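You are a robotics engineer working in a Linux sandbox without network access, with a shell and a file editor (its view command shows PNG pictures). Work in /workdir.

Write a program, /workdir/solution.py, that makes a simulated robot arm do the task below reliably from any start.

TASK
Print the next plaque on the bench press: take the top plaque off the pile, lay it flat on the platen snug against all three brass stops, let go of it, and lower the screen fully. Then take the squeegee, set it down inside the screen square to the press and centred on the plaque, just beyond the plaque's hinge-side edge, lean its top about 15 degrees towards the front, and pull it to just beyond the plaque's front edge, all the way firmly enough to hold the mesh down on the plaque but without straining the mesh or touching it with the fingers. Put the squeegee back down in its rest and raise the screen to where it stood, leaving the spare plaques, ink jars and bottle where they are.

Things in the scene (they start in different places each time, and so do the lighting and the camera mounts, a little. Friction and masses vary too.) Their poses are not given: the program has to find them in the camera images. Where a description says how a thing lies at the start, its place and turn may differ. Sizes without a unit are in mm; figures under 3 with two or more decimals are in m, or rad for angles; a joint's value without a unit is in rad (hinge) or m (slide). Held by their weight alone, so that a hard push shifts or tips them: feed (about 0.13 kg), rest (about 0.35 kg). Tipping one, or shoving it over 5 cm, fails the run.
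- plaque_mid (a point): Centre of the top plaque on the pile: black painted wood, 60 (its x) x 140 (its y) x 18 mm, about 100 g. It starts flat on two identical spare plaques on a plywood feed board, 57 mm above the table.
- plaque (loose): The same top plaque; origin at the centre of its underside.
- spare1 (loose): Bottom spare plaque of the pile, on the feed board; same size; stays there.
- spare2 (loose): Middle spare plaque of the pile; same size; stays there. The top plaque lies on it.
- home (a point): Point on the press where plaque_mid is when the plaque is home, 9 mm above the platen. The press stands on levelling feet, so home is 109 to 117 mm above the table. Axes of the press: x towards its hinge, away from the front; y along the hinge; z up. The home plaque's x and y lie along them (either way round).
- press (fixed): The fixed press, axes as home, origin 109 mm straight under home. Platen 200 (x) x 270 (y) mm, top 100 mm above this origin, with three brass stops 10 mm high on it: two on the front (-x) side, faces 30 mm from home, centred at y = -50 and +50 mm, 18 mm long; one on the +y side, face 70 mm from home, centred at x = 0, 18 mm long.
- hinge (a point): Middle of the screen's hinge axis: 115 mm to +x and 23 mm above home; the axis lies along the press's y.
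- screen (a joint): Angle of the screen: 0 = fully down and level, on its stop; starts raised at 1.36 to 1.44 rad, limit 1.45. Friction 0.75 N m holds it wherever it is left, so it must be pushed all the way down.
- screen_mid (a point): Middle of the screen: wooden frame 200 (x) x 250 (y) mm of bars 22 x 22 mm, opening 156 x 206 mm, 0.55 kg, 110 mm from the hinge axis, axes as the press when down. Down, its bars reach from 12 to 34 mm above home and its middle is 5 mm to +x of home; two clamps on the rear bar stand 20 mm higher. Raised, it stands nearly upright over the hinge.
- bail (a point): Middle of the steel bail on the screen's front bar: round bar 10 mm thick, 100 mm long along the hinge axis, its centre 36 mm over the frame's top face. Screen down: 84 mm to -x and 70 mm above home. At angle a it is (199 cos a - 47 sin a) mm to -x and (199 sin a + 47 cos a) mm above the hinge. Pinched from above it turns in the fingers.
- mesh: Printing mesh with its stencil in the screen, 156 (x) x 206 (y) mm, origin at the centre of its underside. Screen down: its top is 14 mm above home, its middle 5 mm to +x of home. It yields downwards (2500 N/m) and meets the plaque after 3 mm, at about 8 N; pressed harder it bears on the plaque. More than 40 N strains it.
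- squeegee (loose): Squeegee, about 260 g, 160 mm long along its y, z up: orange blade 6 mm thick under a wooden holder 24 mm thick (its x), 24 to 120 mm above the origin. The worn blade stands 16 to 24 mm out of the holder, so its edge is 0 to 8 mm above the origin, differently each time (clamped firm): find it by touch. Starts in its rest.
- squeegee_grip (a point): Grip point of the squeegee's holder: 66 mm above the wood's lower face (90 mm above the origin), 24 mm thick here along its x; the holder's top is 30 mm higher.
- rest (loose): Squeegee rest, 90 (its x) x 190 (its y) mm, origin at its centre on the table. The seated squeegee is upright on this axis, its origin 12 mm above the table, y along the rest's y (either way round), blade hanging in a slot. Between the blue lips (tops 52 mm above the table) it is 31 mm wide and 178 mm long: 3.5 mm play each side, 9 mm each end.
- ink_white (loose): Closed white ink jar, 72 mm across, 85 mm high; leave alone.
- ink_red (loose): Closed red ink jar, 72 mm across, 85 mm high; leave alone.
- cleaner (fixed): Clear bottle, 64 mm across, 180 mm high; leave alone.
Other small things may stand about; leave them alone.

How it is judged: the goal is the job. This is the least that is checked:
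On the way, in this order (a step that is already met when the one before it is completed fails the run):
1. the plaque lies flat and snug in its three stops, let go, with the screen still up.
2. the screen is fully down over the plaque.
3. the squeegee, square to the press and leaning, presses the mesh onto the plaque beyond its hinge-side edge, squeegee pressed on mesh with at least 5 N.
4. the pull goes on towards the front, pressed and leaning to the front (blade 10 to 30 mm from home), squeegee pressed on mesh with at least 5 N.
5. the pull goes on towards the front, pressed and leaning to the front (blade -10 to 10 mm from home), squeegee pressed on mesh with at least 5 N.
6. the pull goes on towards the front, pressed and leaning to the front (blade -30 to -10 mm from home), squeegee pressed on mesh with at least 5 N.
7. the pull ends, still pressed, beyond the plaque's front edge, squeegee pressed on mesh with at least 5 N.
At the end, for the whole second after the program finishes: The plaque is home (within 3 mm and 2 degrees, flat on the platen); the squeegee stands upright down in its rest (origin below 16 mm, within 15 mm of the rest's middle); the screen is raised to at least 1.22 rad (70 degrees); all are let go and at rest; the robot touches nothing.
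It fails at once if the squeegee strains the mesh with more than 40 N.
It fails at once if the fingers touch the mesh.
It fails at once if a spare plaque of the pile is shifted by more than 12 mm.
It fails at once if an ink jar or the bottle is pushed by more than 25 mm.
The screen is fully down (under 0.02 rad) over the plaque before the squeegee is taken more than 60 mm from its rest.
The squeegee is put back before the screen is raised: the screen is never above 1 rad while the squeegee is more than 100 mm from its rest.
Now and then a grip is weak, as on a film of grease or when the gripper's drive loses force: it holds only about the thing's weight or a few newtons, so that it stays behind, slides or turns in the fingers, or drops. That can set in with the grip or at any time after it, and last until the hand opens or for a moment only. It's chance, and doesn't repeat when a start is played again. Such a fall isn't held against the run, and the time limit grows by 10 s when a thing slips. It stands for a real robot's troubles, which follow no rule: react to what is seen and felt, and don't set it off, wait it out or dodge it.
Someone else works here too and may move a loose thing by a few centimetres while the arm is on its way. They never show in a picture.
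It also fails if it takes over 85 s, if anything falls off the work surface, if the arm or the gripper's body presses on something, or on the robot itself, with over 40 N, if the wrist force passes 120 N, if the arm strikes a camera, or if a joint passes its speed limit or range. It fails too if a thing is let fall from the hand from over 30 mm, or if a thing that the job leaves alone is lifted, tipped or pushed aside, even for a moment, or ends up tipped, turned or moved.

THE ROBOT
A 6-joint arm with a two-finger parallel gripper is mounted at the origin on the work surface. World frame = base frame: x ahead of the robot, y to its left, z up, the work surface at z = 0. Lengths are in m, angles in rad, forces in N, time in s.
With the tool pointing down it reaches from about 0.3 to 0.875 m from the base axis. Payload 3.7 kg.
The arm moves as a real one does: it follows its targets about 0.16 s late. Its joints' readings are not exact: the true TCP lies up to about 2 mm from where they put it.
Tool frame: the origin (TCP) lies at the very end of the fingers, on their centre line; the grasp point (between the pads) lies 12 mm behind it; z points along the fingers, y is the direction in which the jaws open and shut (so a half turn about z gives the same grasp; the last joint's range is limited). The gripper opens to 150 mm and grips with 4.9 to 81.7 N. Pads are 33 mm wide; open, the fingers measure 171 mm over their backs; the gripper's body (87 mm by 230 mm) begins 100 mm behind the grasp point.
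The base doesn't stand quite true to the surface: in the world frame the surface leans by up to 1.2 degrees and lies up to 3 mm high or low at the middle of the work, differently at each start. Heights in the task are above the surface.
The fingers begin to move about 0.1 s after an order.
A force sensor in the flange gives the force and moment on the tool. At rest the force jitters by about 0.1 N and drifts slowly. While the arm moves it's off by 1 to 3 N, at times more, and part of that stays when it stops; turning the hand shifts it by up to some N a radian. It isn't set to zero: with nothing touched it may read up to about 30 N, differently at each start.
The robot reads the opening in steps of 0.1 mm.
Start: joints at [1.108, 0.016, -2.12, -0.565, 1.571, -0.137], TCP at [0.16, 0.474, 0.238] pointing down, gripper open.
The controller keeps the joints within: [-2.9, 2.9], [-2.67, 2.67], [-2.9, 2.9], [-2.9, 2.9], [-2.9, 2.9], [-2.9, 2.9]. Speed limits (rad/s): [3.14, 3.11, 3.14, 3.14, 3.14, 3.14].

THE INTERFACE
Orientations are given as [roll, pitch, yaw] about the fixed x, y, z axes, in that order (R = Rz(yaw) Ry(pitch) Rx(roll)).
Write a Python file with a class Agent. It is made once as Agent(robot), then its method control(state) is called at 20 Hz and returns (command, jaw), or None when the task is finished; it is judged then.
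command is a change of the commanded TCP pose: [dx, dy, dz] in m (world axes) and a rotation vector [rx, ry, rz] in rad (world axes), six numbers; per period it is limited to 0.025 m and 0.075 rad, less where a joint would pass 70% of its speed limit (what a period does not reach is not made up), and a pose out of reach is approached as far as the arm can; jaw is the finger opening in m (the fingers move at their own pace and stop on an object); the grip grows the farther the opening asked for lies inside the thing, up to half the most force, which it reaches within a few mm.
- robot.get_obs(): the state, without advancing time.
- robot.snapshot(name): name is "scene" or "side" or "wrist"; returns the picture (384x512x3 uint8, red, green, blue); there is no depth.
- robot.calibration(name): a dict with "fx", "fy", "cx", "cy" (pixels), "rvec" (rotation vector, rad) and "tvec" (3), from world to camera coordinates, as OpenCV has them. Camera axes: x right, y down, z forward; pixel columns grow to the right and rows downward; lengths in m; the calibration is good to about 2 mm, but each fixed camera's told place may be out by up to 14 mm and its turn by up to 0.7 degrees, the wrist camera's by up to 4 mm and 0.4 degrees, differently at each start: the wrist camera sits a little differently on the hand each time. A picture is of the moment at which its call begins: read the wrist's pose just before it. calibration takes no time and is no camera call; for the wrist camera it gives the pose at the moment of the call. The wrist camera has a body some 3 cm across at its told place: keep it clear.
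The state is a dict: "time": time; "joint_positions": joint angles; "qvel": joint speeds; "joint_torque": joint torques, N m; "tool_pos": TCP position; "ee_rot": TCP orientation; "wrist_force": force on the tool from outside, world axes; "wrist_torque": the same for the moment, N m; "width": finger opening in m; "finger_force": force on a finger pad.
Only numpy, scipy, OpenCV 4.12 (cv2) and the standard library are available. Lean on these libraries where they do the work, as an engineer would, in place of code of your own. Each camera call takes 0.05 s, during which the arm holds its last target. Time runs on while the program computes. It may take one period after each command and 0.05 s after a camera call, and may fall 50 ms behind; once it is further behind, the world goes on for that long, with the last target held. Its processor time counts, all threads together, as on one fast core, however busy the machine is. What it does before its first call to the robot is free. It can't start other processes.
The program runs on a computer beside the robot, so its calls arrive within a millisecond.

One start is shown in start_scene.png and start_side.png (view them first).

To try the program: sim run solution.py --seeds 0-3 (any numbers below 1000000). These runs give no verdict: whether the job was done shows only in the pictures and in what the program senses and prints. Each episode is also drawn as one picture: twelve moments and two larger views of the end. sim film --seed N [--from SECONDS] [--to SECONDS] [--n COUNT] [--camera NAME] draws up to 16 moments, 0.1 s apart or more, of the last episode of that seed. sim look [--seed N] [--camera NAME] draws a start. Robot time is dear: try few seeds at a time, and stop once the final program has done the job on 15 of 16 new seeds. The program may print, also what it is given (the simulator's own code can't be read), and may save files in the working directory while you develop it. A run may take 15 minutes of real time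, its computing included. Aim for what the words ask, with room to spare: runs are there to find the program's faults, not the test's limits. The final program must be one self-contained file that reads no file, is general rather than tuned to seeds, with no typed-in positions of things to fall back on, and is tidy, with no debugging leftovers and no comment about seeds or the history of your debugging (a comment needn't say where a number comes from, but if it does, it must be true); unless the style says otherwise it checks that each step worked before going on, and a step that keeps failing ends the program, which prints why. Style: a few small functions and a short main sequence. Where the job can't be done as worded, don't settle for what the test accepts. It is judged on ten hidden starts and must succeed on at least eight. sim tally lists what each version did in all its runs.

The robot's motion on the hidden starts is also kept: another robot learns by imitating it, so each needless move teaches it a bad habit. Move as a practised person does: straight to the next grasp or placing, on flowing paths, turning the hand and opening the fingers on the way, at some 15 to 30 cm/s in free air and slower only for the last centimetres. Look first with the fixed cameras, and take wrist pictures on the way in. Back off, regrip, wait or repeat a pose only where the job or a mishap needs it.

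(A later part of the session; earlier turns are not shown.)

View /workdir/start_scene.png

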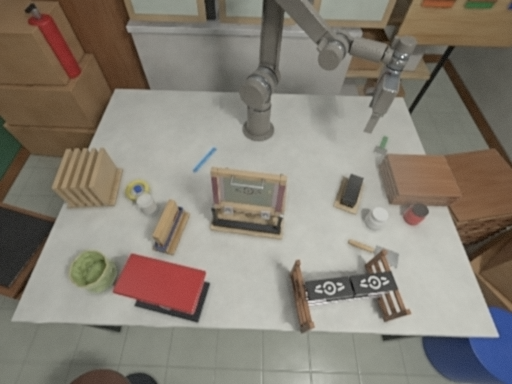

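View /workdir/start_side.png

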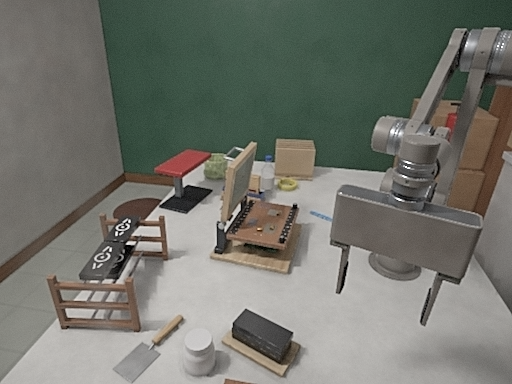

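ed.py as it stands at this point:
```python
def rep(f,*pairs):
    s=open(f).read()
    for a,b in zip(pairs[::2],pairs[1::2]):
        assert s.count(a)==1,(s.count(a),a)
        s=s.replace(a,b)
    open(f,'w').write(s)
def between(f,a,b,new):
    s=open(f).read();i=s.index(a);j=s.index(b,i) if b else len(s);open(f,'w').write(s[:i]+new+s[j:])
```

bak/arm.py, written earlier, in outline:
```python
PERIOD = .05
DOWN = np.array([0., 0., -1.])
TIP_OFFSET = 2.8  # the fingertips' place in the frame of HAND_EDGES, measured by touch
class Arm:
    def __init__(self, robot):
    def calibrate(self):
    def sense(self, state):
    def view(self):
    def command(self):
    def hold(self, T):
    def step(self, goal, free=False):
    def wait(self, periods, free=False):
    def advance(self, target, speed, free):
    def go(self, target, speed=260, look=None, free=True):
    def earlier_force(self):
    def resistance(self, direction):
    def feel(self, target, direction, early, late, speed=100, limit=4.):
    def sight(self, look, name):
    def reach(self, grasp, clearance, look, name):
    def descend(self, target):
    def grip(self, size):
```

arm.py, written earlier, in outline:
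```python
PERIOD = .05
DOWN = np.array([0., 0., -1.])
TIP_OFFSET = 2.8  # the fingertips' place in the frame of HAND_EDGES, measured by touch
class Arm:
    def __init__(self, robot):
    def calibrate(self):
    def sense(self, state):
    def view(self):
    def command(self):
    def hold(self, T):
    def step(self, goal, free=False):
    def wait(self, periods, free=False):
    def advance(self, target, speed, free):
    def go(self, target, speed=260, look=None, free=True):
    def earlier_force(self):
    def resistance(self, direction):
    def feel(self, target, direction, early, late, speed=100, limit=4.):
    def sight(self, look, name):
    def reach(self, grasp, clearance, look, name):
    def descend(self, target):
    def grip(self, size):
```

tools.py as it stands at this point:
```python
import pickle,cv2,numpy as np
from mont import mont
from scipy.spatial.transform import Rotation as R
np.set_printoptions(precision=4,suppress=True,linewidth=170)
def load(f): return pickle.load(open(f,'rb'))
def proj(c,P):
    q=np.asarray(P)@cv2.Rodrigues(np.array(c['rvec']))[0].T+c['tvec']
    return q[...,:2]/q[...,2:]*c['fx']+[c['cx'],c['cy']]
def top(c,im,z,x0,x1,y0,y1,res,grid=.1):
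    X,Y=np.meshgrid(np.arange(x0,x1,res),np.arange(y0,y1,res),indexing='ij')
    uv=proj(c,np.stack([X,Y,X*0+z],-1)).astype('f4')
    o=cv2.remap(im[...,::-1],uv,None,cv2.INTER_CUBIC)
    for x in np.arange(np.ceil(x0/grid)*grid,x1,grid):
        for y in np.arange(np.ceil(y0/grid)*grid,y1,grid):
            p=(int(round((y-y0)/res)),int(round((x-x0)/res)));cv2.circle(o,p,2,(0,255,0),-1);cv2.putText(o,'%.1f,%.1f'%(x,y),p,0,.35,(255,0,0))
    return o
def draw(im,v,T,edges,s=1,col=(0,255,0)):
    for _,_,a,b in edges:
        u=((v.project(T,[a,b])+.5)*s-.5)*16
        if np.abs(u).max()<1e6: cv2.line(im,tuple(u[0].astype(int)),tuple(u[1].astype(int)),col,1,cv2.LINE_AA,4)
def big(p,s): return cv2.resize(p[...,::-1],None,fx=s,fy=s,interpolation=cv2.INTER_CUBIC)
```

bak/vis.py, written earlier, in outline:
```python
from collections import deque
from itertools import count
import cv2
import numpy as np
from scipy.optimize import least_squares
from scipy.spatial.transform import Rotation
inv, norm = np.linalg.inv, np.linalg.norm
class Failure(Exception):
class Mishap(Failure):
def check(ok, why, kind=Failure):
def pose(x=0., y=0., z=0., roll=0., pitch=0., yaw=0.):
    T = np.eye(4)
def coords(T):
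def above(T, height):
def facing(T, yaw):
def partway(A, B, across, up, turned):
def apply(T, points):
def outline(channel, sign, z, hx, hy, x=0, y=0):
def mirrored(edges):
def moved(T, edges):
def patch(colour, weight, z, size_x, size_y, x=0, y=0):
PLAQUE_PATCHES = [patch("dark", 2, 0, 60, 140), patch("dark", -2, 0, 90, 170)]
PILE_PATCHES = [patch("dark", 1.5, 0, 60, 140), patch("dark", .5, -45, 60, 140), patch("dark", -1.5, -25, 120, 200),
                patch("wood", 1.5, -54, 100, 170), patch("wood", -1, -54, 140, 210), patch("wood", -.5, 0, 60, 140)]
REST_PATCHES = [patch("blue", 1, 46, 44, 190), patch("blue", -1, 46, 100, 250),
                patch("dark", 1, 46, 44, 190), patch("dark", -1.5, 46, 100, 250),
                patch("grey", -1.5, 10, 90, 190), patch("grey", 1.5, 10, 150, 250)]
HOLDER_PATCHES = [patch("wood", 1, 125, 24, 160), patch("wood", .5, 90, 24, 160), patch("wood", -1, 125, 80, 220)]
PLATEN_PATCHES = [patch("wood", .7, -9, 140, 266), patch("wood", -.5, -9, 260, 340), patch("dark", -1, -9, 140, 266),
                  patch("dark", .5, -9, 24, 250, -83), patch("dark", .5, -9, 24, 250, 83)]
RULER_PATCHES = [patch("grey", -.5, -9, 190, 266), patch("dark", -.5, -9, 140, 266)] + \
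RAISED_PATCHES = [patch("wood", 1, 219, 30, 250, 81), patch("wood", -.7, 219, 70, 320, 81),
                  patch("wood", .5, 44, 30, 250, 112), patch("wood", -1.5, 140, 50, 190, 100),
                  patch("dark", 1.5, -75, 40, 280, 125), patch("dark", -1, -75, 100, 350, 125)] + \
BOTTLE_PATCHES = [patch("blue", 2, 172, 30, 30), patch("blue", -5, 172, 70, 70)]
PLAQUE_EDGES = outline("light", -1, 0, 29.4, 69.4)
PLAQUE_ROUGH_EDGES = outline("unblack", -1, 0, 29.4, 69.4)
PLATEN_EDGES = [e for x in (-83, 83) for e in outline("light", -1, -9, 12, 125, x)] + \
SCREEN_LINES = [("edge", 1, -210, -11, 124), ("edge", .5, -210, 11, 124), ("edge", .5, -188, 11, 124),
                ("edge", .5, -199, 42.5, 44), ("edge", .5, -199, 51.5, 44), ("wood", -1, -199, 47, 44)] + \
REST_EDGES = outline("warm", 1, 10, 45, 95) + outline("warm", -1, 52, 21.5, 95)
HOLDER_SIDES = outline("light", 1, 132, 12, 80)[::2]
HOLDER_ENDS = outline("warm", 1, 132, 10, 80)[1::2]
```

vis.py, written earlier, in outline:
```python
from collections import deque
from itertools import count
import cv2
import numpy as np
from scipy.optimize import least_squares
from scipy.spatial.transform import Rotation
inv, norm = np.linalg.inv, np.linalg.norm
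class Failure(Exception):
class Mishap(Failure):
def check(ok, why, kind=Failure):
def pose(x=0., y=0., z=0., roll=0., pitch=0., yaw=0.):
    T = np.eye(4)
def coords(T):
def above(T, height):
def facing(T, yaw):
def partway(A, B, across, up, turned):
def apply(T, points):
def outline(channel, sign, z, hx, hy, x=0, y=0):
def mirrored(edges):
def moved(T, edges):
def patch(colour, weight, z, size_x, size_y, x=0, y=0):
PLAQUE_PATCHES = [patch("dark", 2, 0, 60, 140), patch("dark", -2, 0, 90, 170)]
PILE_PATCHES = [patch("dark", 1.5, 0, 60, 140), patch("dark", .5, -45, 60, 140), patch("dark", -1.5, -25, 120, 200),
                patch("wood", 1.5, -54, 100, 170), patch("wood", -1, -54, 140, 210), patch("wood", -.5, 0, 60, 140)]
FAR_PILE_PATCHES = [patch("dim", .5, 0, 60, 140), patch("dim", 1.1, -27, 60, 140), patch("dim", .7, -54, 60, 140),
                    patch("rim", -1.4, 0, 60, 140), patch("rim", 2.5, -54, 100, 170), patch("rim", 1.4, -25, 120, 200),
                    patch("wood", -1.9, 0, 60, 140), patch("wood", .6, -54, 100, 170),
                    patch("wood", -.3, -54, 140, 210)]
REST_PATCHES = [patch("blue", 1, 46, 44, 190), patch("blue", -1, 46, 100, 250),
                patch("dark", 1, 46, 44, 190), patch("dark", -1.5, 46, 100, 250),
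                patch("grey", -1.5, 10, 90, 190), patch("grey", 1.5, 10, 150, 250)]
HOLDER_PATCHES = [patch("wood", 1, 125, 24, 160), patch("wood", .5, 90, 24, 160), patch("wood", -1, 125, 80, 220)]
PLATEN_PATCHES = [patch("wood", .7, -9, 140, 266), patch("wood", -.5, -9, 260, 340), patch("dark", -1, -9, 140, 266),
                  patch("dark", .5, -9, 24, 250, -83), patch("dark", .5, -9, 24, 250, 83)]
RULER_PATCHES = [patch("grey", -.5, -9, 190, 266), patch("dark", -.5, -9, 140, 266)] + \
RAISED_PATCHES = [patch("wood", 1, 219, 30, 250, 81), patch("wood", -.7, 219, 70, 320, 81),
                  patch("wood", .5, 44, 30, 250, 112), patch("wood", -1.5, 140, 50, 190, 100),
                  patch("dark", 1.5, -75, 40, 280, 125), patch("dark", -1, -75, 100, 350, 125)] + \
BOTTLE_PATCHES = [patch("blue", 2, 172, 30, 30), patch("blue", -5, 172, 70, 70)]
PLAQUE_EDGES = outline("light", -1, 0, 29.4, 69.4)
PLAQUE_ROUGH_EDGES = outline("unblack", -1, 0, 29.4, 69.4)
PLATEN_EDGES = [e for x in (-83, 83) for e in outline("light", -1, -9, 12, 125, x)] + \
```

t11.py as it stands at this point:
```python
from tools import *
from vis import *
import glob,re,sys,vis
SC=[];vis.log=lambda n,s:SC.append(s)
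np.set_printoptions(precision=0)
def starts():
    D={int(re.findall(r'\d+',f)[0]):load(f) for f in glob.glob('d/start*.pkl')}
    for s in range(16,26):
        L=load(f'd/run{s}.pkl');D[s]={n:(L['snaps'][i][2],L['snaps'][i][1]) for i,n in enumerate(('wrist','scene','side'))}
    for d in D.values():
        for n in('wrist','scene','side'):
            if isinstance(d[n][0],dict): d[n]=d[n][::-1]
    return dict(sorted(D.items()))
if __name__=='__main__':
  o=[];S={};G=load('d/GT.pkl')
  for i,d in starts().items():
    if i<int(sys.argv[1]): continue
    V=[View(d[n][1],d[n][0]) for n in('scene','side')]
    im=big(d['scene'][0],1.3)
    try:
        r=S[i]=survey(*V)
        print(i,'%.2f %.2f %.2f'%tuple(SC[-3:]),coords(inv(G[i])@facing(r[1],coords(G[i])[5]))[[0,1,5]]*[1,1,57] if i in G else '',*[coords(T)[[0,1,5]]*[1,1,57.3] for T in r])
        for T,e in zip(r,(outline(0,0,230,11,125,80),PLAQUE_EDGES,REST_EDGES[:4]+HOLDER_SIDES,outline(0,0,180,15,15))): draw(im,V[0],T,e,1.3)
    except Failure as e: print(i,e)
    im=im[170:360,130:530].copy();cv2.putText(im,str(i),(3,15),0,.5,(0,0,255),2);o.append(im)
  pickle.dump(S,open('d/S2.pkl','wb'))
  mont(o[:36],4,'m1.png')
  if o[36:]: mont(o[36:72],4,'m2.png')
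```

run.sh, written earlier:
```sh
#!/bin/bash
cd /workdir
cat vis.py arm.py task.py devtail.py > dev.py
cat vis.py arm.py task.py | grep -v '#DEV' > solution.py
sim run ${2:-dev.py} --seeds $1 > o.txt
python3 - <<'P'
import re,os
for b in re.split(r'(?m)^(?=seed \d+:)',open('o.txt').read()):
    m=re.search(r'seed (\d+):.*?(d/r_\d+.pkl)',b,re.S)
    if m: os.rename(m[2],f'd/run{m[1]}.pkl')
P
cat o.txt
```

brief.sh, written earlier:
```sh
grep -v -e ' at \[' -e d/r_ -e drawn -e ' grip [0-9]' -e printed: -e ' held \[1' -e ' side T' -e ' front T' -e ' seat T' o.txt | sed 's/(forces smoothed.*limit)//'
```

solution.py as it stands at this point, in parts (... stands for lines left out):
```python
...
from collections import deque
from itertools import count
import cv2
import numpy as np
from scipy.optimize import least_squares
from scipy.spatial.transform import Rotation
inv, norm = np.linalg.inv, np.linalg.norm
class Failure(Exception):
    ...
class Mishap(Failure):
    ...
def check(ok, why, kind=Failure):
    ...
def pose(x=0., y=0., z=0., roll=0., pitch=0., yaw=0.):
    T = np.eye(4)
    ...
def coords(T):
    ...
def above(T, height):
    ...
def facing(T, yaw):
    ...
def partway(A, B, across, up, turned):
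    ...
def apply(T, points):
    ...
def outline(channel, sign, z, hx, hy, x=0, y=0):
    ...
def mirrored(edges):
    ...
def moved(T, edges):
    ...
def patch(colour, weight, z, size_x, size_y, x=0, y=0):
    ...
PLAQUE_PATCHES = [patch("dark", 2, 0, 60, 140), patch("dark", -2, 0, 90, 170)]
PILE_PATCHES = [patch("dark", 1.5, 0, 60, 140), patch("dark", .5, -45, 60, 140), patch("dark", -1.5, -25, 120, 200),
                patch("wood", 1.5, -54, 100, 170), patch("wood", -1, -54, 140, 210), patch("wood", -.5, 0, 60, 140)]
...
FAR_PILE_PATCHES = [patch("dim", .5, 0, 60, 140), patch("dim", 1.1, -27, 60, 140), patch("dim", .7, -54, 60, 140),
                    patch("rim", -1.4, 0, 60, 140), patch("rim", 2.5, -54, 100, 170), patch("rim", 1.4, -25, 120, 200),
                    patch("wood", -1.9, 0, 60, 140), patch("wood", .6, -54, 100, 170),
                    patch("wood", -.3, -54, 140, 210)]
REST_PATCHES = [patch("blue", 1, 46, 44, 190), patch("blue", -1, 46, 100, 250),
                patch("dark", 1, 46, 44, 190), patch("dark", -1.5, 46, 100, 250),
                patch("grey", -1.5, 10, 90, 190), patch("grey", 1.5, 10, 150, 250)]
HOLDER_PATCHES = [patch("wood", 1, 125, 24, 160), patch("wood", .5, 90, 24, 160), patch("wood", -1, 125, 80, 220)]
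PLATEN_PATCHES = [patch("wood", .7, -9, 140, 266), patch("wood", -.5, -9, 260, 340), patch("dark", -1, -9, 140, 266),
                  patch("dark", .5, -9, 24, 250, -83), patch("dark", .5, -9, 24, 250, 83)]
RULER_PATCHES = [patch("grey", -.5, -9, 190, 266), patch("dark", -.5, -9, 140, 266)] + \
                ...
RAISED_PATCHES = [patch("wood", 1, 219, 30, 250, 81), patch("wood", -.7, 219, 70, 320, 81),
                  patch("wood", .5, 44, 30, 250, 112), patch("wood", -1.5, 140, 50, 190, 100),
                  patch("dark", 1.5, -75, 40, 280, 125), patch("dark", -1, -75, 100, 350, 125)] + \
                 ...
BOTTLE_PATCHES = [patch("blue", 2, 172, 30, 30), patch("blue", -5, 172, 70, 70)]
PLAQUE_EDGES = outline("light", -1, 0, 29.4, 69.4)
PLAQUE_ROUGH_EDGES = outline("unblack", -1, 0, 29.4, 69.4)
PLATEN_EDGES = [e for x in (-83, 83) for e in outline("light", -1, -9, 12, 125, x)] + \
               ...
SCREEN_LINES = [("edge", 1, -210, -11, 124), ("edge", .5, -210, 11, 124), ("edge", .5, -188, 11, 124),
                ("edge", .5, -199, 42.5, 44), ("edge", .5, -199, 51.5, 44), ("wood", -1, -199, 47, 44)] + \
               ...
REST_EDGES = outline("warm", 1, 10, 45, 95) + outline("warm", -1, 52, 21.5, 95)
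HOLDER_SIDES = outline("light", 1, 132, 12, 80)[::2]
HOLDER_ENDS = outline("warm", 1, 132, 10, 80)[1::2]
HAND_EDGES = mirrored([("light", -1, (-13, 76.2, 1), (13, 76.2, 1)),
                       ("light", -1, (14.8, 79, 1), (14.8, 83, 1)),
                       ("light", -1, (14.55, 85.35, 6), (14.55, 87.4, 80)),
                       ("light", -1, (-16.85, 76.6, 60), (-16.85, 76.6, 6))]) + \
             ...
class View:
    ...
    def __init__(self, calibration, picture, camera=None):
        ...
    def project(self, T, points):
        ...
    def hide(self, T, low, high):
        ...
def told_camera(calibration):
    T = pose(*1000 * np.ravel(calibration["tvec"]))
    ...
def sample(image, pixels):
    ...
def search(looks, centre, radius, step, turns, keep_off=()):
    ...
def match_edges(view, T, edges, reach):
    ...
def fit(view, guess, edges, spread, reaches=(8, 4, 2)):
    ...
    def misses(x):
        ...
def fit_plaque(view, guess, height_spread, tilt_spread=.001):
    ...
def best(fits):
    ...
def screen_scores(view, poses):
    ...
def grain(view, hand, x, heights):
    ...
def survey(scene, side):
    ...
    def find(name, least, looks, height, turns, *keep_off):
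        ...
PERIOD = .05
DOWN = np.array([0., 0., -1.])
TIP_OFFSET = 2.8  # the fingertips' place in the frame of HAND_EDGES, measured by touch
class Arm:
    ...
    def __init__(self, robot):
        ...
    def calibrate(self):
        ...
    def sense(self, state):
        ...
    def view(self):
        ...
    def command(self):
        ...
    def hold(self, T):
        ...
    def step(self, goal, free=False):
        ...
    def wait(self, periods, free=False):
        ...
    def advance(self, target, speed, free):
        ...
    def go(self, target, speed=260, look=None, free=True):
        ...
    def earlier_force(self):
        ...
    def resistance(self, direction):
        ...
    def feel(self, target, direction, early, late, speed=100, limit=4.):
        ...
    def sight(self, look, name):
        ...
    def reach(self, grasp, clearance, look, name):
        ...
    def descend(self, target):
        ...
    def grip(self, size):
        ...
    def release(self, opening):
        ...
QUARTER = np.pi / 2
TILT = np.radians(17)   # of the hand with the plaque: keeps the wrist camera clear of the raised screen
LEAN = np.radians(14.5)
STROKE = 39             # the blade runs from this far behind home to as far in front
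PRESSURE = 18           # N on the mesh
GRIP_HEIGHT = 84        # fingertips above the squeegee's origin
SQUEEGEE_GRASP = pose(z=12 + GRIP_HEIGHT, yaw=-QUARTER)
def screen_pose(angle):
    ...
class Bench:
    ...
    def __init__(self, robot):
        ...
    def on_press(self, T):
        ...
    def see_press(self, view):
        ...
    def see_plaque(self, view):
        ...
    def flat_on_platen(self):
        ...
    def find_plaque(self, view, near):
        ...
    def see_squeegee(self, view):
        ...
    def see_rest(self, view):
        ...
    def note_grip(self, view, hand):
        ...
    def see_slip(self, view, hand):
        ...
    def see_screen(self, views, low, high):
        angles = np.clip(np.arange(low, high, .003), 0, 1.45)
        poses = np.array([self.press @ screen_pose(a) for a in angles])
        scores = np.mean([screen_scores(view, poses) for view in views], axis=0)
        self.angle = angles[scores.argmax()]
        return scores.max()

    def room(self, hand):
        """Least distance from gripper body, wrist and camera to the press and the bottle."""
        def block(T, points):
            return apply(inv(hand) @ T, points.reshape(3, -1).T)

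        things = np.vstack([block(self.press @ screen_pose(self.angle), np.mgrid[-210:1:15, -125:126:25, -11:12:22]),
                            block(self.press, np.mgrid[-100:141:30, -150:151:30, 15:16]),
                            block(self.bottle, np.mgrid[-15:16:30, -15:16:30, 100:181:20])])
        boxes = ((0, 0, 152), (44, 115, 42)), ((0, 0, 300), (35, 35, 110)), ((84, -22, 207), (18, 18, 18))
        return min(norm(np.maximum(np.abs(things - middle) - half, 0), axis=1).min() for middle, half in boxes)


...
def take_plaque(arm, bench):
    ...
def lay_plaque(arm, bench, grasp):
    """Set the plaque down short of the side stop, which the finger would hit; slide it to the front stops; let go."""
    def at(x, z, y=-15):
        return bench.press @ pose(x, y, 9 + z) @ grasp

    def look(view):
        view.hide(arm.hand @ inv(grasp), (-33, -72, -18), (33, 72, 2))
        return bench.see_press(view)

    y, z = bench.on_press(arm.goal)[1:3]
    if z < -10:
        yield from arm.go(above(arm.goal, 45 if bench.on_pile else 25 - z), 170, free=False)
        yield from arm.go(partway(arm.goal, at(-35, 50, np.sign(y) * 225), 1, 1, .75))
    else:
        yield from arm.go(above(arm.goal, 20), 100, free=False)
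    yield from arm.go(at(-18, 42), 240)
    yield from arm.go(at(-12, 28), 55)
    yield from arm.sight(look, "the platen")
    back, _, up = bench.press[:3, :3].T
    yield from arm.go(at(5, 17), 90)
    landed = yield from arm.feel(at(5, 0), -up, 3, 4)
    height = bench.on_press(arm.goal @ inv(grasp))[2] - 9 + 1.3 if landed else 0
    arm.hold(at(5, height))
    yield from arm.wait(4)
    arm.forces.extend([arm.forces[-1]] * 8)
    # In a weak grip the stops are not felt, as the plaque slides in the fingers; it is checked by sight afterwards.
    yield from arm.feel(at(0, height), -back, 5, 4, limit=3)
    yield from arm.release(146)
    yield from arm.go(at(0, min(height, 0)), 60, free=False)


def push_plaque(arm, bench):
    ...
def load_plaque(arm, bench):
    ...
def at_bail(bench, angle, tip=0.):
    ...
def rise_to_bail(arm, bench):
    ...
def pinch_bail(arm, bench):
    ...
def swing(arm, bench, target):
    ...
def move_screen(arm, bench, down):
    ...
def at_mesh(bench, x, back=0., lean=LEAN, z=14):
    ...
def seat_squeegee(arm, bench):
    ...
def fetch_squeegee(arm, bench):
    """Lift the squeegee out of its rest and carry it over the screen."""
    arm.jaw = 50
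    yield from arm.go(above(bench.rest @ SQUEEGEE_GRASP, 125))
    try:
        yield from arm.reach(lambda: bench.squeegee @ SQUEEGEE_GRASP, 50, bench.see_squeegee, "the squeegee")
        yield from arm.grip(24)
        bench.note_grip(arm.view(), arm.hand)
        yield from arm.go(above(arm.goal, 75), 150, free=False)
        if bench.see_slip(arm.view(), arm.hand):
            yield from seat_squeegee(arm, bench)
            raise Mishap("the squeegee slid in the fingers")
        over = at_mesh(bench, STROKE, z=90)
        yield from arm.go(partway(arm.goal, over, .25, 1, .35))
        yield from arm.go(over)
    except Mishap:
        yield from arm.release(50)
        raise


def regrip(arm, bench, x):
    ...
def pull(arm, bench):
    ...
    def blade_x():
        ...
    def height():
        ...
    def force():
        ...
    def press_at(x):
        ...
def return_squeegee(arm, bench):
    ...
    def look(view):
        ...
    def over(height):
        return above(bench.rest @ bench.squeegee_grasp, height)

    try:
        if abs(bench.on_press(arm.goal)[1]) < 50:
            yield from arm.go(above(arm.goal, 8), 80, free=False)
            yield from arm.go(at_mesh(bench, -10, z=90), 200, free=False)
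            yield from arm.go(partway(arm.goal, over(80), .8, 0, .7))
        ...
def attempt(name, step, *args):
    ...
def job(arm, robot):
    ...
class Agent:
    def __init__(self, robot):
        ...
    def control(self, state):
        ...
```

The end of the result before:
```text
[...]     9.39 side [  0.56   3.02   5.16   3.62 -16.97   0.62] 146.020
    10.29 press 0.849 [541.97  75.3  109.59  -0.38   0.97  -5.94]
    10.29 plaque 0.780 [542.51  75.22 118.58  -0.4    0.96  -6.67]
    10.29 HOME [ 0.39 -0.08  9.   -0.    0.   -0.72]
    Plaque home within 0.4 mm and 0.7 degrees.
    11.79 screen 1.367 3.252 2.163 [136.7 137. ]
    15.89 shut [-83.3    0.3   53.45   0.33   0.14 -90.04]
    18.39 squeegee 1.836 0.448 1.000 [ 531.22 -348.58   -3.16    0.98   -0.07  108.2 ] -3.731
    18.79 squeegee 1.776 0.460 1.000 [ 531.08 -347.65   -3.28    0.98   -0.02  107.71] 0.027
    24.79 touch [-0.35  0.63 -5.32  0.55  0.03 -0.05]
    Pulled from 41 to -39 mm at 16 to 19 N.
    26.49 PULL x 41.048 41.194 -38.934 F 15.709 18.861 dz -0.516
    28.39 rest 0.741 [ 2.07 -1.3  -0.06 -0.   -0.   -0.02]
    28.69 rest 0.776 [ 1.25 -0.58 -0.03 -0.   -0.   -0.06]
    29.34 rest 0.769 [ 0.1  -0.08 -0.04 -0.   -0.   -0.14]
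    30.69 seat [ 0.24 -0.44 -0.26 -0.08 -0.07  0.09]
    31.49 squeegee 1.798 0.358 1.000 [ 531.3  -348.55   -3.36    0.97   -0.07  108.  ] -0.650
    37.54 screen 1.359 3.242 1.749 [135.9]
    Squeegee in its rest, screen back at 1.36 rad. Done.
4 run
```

```bash
cd /workdir; cp $(ls -t pics/*_121.png | head -1) m1.png
```

View /workdir/m1.png

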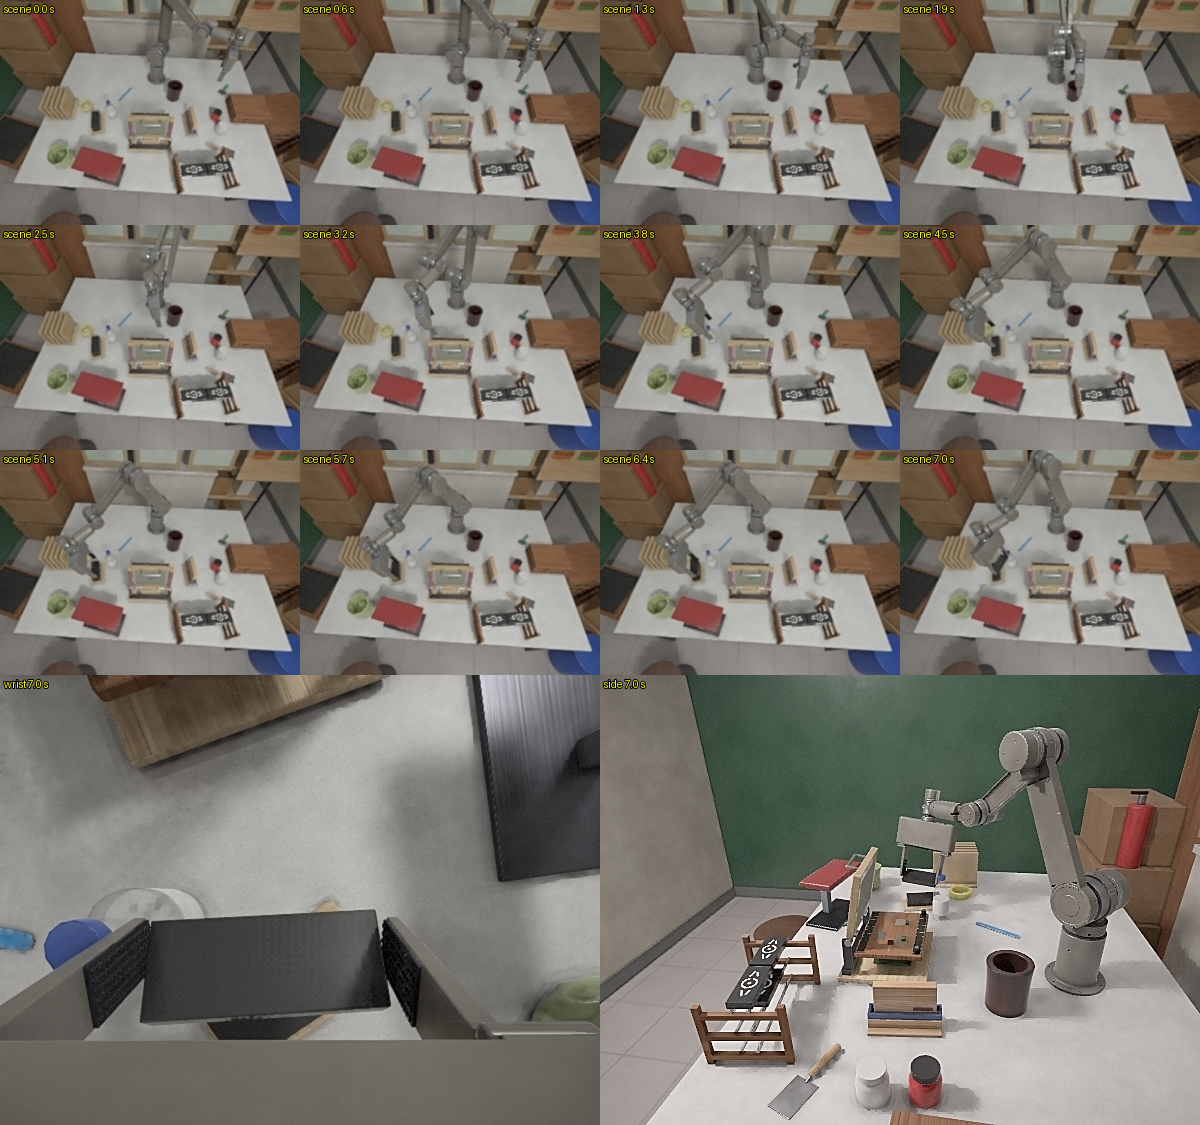

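```bash
cd /workdir; python3 - <<'E'
from ed import *
rep('task.py','''    def room(self, hand):''','''    def bottle_in_way(self, T):
        """Whether a thing carried between T and the press has to go over the bottle."""
        return any(norm((T + share * (self.press - T) - self.bottle)[:2, 3]) < 135 for share in (.15, .3, .45, .6))

    def room(self, hand):''',
'''    if z < -10:
        yield from arm.go(above(arm.goal, 45 if bench.on_pile else 25 - z), 170, free=False)
        yield from arm.go(partway(arm.goal, at(-35, 50, np.sign(y) * 225), 1, 1, .75))
''','''    if z < -10:
        lift = 105 - z if bench.bottle_in_way(arm.goal) else 55 if bench.on_pile else 25 - z
        yield from arm.go(above(arm.goal, lift), 170, free=False)
        yield from arm.go(partway(arm.goal, at(-35, max(50, z + lift), np.sign(y) * 225), 1, 1, .75))
''',
'partway(arm.goal, over, .25, 1, .35)','partway(arm.goal, over, 0 if bench.bottle_in_way(bench.rest) else .25, 1, .35)',
'partway(arm.goal, over(80), .8, 0, .7)','partway(arm.goal, over(80), 1 if bench.bottle_in_way(bench.rest) else .8, 0, .7)')
E
./run.sh 121,147,106,108 >/dev/null; sh brief.sh | grep -v -e ' 0.00 [ps]' -e ' rest [0-9]'; awk 'length>120' solution.py
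```

```text
seed 121: ran (40.93 s, 0.17 s of it while the program computed)
  peaks : {'wrist_N': 24.72, 'joint_speed': 0.54}
    0.00 room [84.53 14.72]
    4.42 plaque 0.900 [ 511.79 -429.48   58.68    0.     -0.    103.61]
    4.72 plaque 0.940 [ 511.59 -429.25   58.9     0.     -0.    103.91]
    4.97 plaque 0.910 [ 511.44 -429.17   59.04    0.     -0.    103.67]
    9.32 press 0.859 [556.24 -23.79 112.23   0.46   0.28   1.97]
    10.62 down True [  6.51 -15.1   -1.87  -0.03  -0.11  -0.03]
    11.62 front [ -0.14 -15.23  -1.73  -0.    -0.07  -0.09]
    13.03 side [  0.63   2.73   4.72   3.67 -16.99   0.65] 146.020
    13.93 press 0.871 [555.91 -24.04 113.1    0.38   0.34   1.99]
    13.93 plaque 0.750 [555.94 -24.15 122.1    0.38   0.34   1.84]
    13.93 HOME [-0.03 -0.05  9.    0.    0.   -0.15]
    Plaque home within 0.1 mm and 0.1 degrees.
    15.43 screen 1.388 3.386 1.867 [138.8 139.1]
    19.48 shut [-82.97   0.43  54.76  -0.31   0.07  90.05]
    21.57 squeegee 1.716 0.579 1.000 [472.86 271.99  -2.26   0.28  -0.46  96.81] -3.633
    21.93 squeegee 1.794 0.496 1.000 [473.   271.46  -2.14   0.28  -0.46  96.78] 0.422
    22.12 squeegee 1.797 0.480 1.000 [473.36 271.98  -2.68   0.27  -0.44  96.96] -3.113
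    27.68 touch [-0.35 -0.62 -4.86 -0.57  0.06  0.05]
    Pulled from 41 to -39 mm at 15 to 19 N.
    29.38 PULL x 40.995 41.265 -39.025 F 14.840 19.148 dz -0.309
    33.12 seat [ 0.49  0.39 -0.1   0.03 -0.13 -0.09]
    33.92 squeegee 1.777 0.484 1.000 [472.95 272.03  -2.57   0.27  -0.44  96.92] -1.737
    39.58 screen 1.386 3.061 1.968 [138.6]
    Squeegee in its rest, screen back at 1.39 rad. Done.
seed 147: ran (6.72 s, 0.17 s of it while the program computed)
  peaks : {'wrist_N': 105.67, 'joint_speed': 0.41}
    0.00 room [ 34.2  106.44]
    2.58 plaque 0.980 [596.55 268.48  63.69   0.     0.    84.78]
    2.88 plaque 0.980 [596.63 268.62  63.23  -0.     0.    84.77]
    3.12 plaque 0.980 [596.67 268.69  63.19   0.    -0.    84.75]
    Stopped: loading the plaque: the hand ran into something
seed 106: ran (36.82 s, 0.17 s of it while the program computed)
  peaks : {'wrist_N': 32.11, 'joint_speed': 0.56}
    0.00 room [23.35 70.71]
    2.07 plaque 0.840 [453.97 270.41  66.86  -0.     0.    83.46]
    2.37 plaque 0.830 [454.19 270.54  66.23  -0.     0.    83.65]
    2.57 plaque 0.850 [454.24 270.88  66.23  -0.01   0.    83.75]
    6.17 press 0.862 [507.3   32.93 107.83   0.75  -0.46  -0.78]
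    7.42 down True [  6.86 -16.29  -0.64   0.02  -0.13  -0.1 ]
    8.37 front [  0.53 -16.52  -0.09  -0.01  -0.09  -0.14]
    9.87 side [  0.82   3.07   5.41   3.71 -16.99   0.58] 146.020
    10.77 press 0.856 [507.38  33.1  107.65   0.78  -0.48  -0.77]
    10.77 plaque 0.680 [508.38  32.67 116.65   0.79  -0.48  -1.34]
    10.77 HOME [ 1.09 -0.29  9.    0.    0.   -0.57]
    Plaque home within 1.1 mm and 0.6 degrees.
    12.27 screen 1.373 2.775 1.949 [137.3 137.3]
    16.27 shut [-83.25   0.17  54.65   0.31  -0.02 -89.99]
    18.22 squeegee 1.684 0.480 1.000 [ 363.28 -213.69   -7.41   -0.26   -0.88   74.09] 0.093
    18.62 squeegee 1.694 0.438 1.000 [ 363.08 -213.51   -7.4    -0.26   -0.87   73.9 ] 1.713
    20.52 held [0.99 1.  ] 0.000 0.000
    23.87 touch [-0.02  0.35 -2.97  0.48  0.04 -0.07]
    Pulled from 41 to -39 mm at 14 to 19 N.
    25.57 PULL x 40.516 41.029 -38.920 F 14.046 18.709 dz -0.409
    27.87 held [0.99 1.  ] 0.000 0.000
    29.22 seat [-0.08 -0.4  -1.42 -0.04 -0.01  0.02]
    30.02 squeegee 1.724 0.358 1.000 [ 362.7  -213.49   -7.34   -0.26   -0.86   73.99] -1.513
    35.47 screen 1.368 3.031 1.833 [136.8]
    Squeegee in its rest, screen back at 1.37 rad. Done.
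seed 108: ran (40.02 s, 0.17 s of it while the program computed)
  peaks : {'wrist_N': 37.75, 'joint_speed': 0.53}
    0.00 room [15.66 52.71]
    4.27 plaque 0.950 [ 484.11 -382.94   62.99    0.     -0.    -60.66]
    4.57 plaque 0.950 [ 484.21 -382.96   62.34    0.     -0.    -60.72]
    4.82 plaque 0.990 [ 484.19 -382.97   62.48    0.01   -0.    -60.69]
    7.92 press 0.390 [546.49 -69.89 110.24   0.28  -0.47 -10.96]
    8.07 press 0.864 [544.83 -81.02 109.07   0.51  -0.93  -3.37]
    9.22 down True [  7.02 -14.93   2.61   0.03  -0.2    0.06]
    10.17 front [  0.21 -14.97   3.67   0.02  -0.1    0.07]
    11.62 side [  1.09   3.01   6.67   3.71 -17.1    0.75] 146.020
    12.52 press 0.861 [544.69 -81.03 109.41   0.63  -0.79  -3.35]
    12.52 plaque 0.740 [544.82 -81.37 118.41   0.63  -0.79  -3.54]
    12.52 HOME [ 0.27 -0.23  9.    0.    0.   -0.19]
    Plaque home within 0.4 mm and 0.2 degrees.
    14.02 screen 1.394 3.179 1.743 [139.1 139.4]
    18.02 shut [-83.16   0.35  54.32  -0.16   0.05  90.05]
    20.07 squeegee 1.698 0.556 1.000 [550.22 183.72   1.78  -0.92  -0.48  92.42] -1.230
    20.42 squeegee 1.749 0.456 1.000 [550.19 183.68   1.77  -0.92  -0.49  92.57] -1.063
    26.52 touch [-0.3   1.2  -7.47 -0.56  0.05  0.05]
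    Pulled from 39 to -39 mm at 16 to 20 N.
    28.22 PULL x 38.992 39.662 -38.963 F 15.913 19.772 dz -0.126
    30.57 held [0.92 0.99] 6.500 9.500
    32.17 seat [ 0.98  0.41 -1.71  0.05 -0.2  -0.18]
    33.02 squeegee 1.763 0.520 1.000 [549.96 183.88   1.75  -0.92  -0.47  92.44] -0.309
    38.67 screen 1.395 3.054 1.972 [139.5]
    Squeegee in its rest, screen back at 1.39 rad. Done.
4 run
```

```bash
cd /workdir; cp $(ls -t pics/*_147.png | head -1) m1.png; python3 - <<'E'
from tools import *
from vis import *
np.set_printoptions(precision=1)
L=load('d/run147.pkl');A=np.array(L['log']);P=pose(450,-20,113,yaw=.035)
for a in A[-45::3]: print('%.2f'%a[0],coords(inv(P)@pose(*a[7:13]))*[1,1,1,57,57,57],a[13:16]-A[0,13:16],a[-6:])
print(A[-1,13:16]-A[0,13:16],A[-1,16:19]-A[-9,16:19])
E
```

View /workdir/m1.png

```text
3.23 [158.5 282.1 -24.7   0.1 -17.   82.5] [ 0.6  2.  -1.2] [ 0.2  0.6 -2.  -1.1  1.9 -1.3]
3.38 [158.4 284.2 -32.3  -0.1 -17.   82.4] [-0.3  1.4  0.6] [ 0.2  0.6 -2.  -1.1  1.9 -1.3]
3.52 [158.  285.8 -40.2  -0.2 -17.   82.4] [-0.2  1.1  1.1] [ 0.2  0.6 -2.  -1.2  1.9 -1.3]
3.67 [156.4 286.2 -51.2   0.  -16.9  82.3] [-0.2  1.3  1.1] [ 0.2  0.7 -2.  -1.2  1.9 -1.3]
3.83 [155.8 286.  -57.7   0.1 -16.9  82.3] [ 0.4  0.4 -0. ] [ 0.2  0.7 -2.  -1.2  1.9 -1.3]
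3.98 [156.1 286.1 -58.4   0.1 -16.9  82.3] [-0.7  1.4  0.7] [ 0.2  0.7 -2.  -1.2  1.9 -1.3]
4.12 [156.2 286.1 -58.4   0.1 -16.9  82.3] [ 0.3  1.  -0.1] [ 0.2  0.7 -2.  -1.2  1.9 -1.3]
4.28 [154.9 285.9 -55.5   0.3 -16.8  82.2] [-0.   0.8 -1.7] [ 0.2  0.7 -2.  -1.2  1.9 -1.3]
4.42 [155.1 285.9 -38.5   0.3 -16.8  82.3] [ 0.8  0.1 -1.4] [ 0.2  0.6 -2.  -1.2  1.9 -1.3]
4.58 [154.7 285.4 -14.6  -0.2 -17.   81.3] [ 1.7  0.4 -0.9] [ 0.2  0.6 -2.  -1.1  1.9 -1.2]
4.72 [140.4 280.4   0.8  -0.2 -16.9  76.4] [-0.3  1.5 -2.4] [ 0.2  0.5 -2.1 -1.2  1.8 -1.2]
4.88 [113.1 271.1   9.2  -0.  -16.8  67.7] [-0.3  0.7  0.6] [ 0.2  0.5 -2.2 -1.3  1.8 -1. ]
5.03 [ 82.7 261.8  17.4   0.1 -16.8  58.2] [16.3 25.2 -5. ] [ 0.2  0.4 -2.3 -1.4  1.8 -0.8]
5.17 [ 52.8 253.3  26.5   0.1 -16.9  48.5] [6.7 8.  1.9] [ 0.2  0.4 -2.4 -1.5  1.8 -0.6]
5.33 [ 22.5 243.5  35.    0.1 -16.9  38.6] [ 14.3  13.5 -11.5] [ 0.2  0.3 -2.5 -1.5  1.7 -0.5]
[ 27.8  40.5 -22.6] [ 7.9 -2.5  1.7]
```

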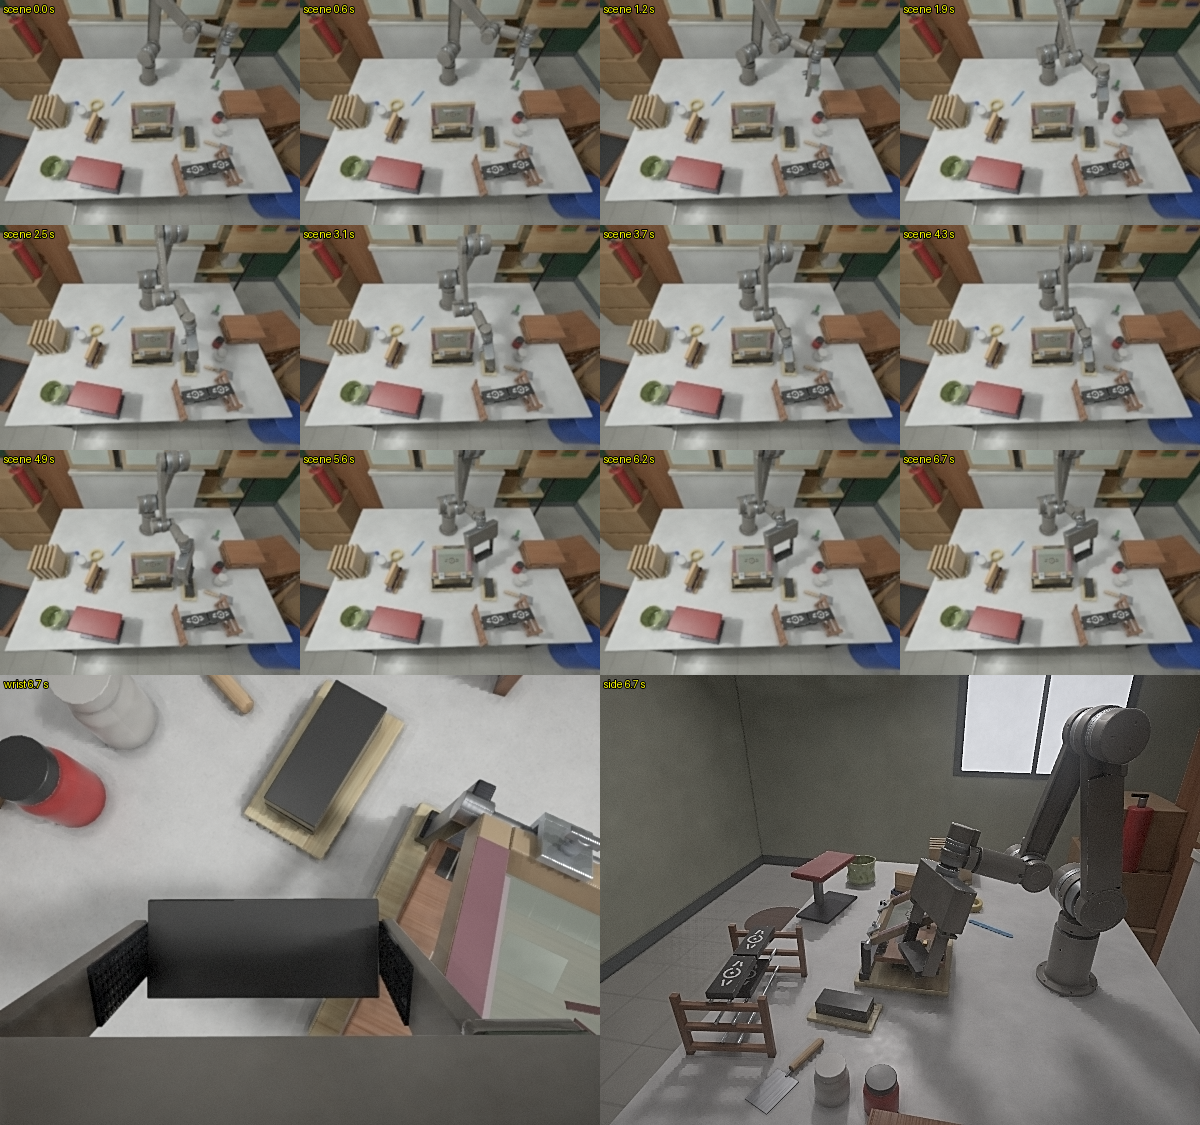

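```bash
cd /workdir; cp solution.py lib.py; python3 t11.py 0 >/dev/null; cat > t16.py <<'E'
from tools import *
from lib import *
np.set_printoptions(precision=0)
S=load('d/S2.pkl');st=load('d/start100.pkl')['st'];H=pose(*1000*np.asarray(st["tool_pos"]),*st["ee_rot"])@pose(roll=np.pi)
def clear(b,*P): return min(b.room(partway(A,B,s,s,s)) for A,B in zip(P,P[1:]) for s in np.linspace(0,1,12))
R_=[]
for i,(press,pl,rest,bot) in S.items():
    b=Bench.__new__(Bench);b.press,b.bottle,b.angle=press,bot,1.4;g=pose(2,0,-7,pitch=-TILT)
    ways=[facing(pl,coords(H)[5]+t) for t in(0,np.pi)];k=int(np.argmax([min(b.room(T@g),17) for T in ways]));r=[]
    for T in (ways[k],ways[1-k]):
        G=T@g;y=b.on_press(G)[1];P=[H]
        if y<0: p=G.copy();p[:3,3]=apply(press,(-105,-130,130));P+=[p]
        at=lambda x,z,y=-15:press@pose(x,y,9+z)@g
        U=above(G,55)
        r.append([b.room(G),clear(b,*P,above(G,140),G)]+[clear(b,U,partway(U,at(-35,50,np.sign(y)*w),1,1,.75)) for w in(225,270,315)]+[clear(b,partway(U,at(-35,50,np.sign(y)*225),1,1,.75),at(-18,42))])
    R_.append((min(r[0][:3]),i,k,b.on_press(pl)[[0,1,5]]*[1,1,57],np.array(r[0]),np.array(r[1])))
for r in sorted(R_,key=lambda r:r[0])[:26]:print(*r[1:])
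print(coords(H)*[1,1,1,57,57,57],min(r[4][5] for r in R_))
E
python3 t16.py
```

```text
14 0 [ 13. 244.  91.] [19. 19.  0.  1. 12. 50.] [94. 94. 92. 97. 97. 50.]
111 0 [ 45. 266.  93.] [21. 21.  0. 10. 25. 50.] [104. 100.  92. 101. 101.  50.]
147 0 [159. 271.  84.] [34. 34.  0.  1. 22. 50.] [106. 106.  68.  90. 105.  50.]
117 0 [  72. -242.  108.] [62.  4. 62. 62. 62. 50.] [ 0.  0.  0.  0.  0. 50.]
151 0 [ 78. 300.  73.] [47. 47.  5. 18. 34. 50.] [123. 123.  97. 121. 134.  50.]
8 0 [-12. 248.  95.] [29. 29.  5. 10. 20. 50.] [ 92.  92.  96. 113. 113.  50.]
106 0 [-46. 220.  86.] [23.  6. 15. 15. 15. 50.] [71. 71. 77. 77. 77. 50.]
128 0 [  6. 288. 115.] [33. 33. 13. 27. 48. 47.] [ 92.  92.  94. 121. 130.  50.]
12 0 [  96. -290.  105.] [113.  15.  96. 115. 115.  50.] [37.  0.  2. 15. 30. 50.]
23 0 [  25. -247.  105.] [73. 17. 71. 71. 71. 50.] [ 1.  0.  0.  0.  0. 50.]
4 0 [ -72. -393.   62.] [20. 20. 39. 39. 39. 50.] [36. 35. 46. 63. 63. 46.]
133 0 [ -11. -266.  125.] [22. 22. 42. 42. 42. 50.] [24. 24. 38. 38. 38. 50.]
118 1 [  -5. -352.   90.] [75. 23. 45. 64. 80. 50.] [ 8.  8. 31. 31. 31. 50.]
154 0 [ -23. -390.   85.] [23. 23. 42. 42. 42. 50.] [93. 30. 49. 71. 99. 50.]
0 0 [ -34. -254.   87.] [23. 23. 40. 37. 36. 50.] [37. 11. 16. 22. 28. 50.]
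165 0 [-139. -344.   93.] [24. 24. 43. 43. 41. 50.] [ 94.  61.  59.  72. 104.  50.]
144 0 [  24. -312.  112.] [26. 26. 44. 44. 44. 50.] [54. 16. 33. 40. 48. 50.]
112 0 [-89. 239.  99.] [27. 27. 45. 48. 50. 50.] [ 88.  88.  96. 125. 127.  50.]
100 0 [-13. 300.  94.] [66. 66. 28. 40. 53. 50.] [141. 141.  97. 125. 153.  50.]
152 0 [ 16. 304.  71.] [51. 50. 29. 36. 43. 50.] [117. 117. 100. 127. 131.  50.]
119 0 [-193.  227.   66.] [29. 29. 69. 78. 80. 50.] [ 53.  53. 101. 106. 106.  50.]
115 0 [-172. -267.   82.] [29. 29. 46. 42. 38. 50.] [58. 49. 54. 70. 91. 50.]
132 0 [-29. 302. 107.] [56. 56. 31. 43. 60. 50.] [121. 121.  95. 124. 146.  50.]
131 0 [-129.  254.   83.] [31. 31. 61. 73. 81. 50.] [ 92.  92.  98. 126. 130.  50.]
125 0 [  37. -292.   87.] [31. 31. 43. 43. 43. 50.] [45.  3. 11. 22. 40. 50.]
109 0 [-203.  243.   90.] [31. 31. 58. 72. 81. 50.] [ 95.  95.  97. 125. 132.  50.]
[160. 474. 238.   0.   0.  71.] 43.918191805055145
```

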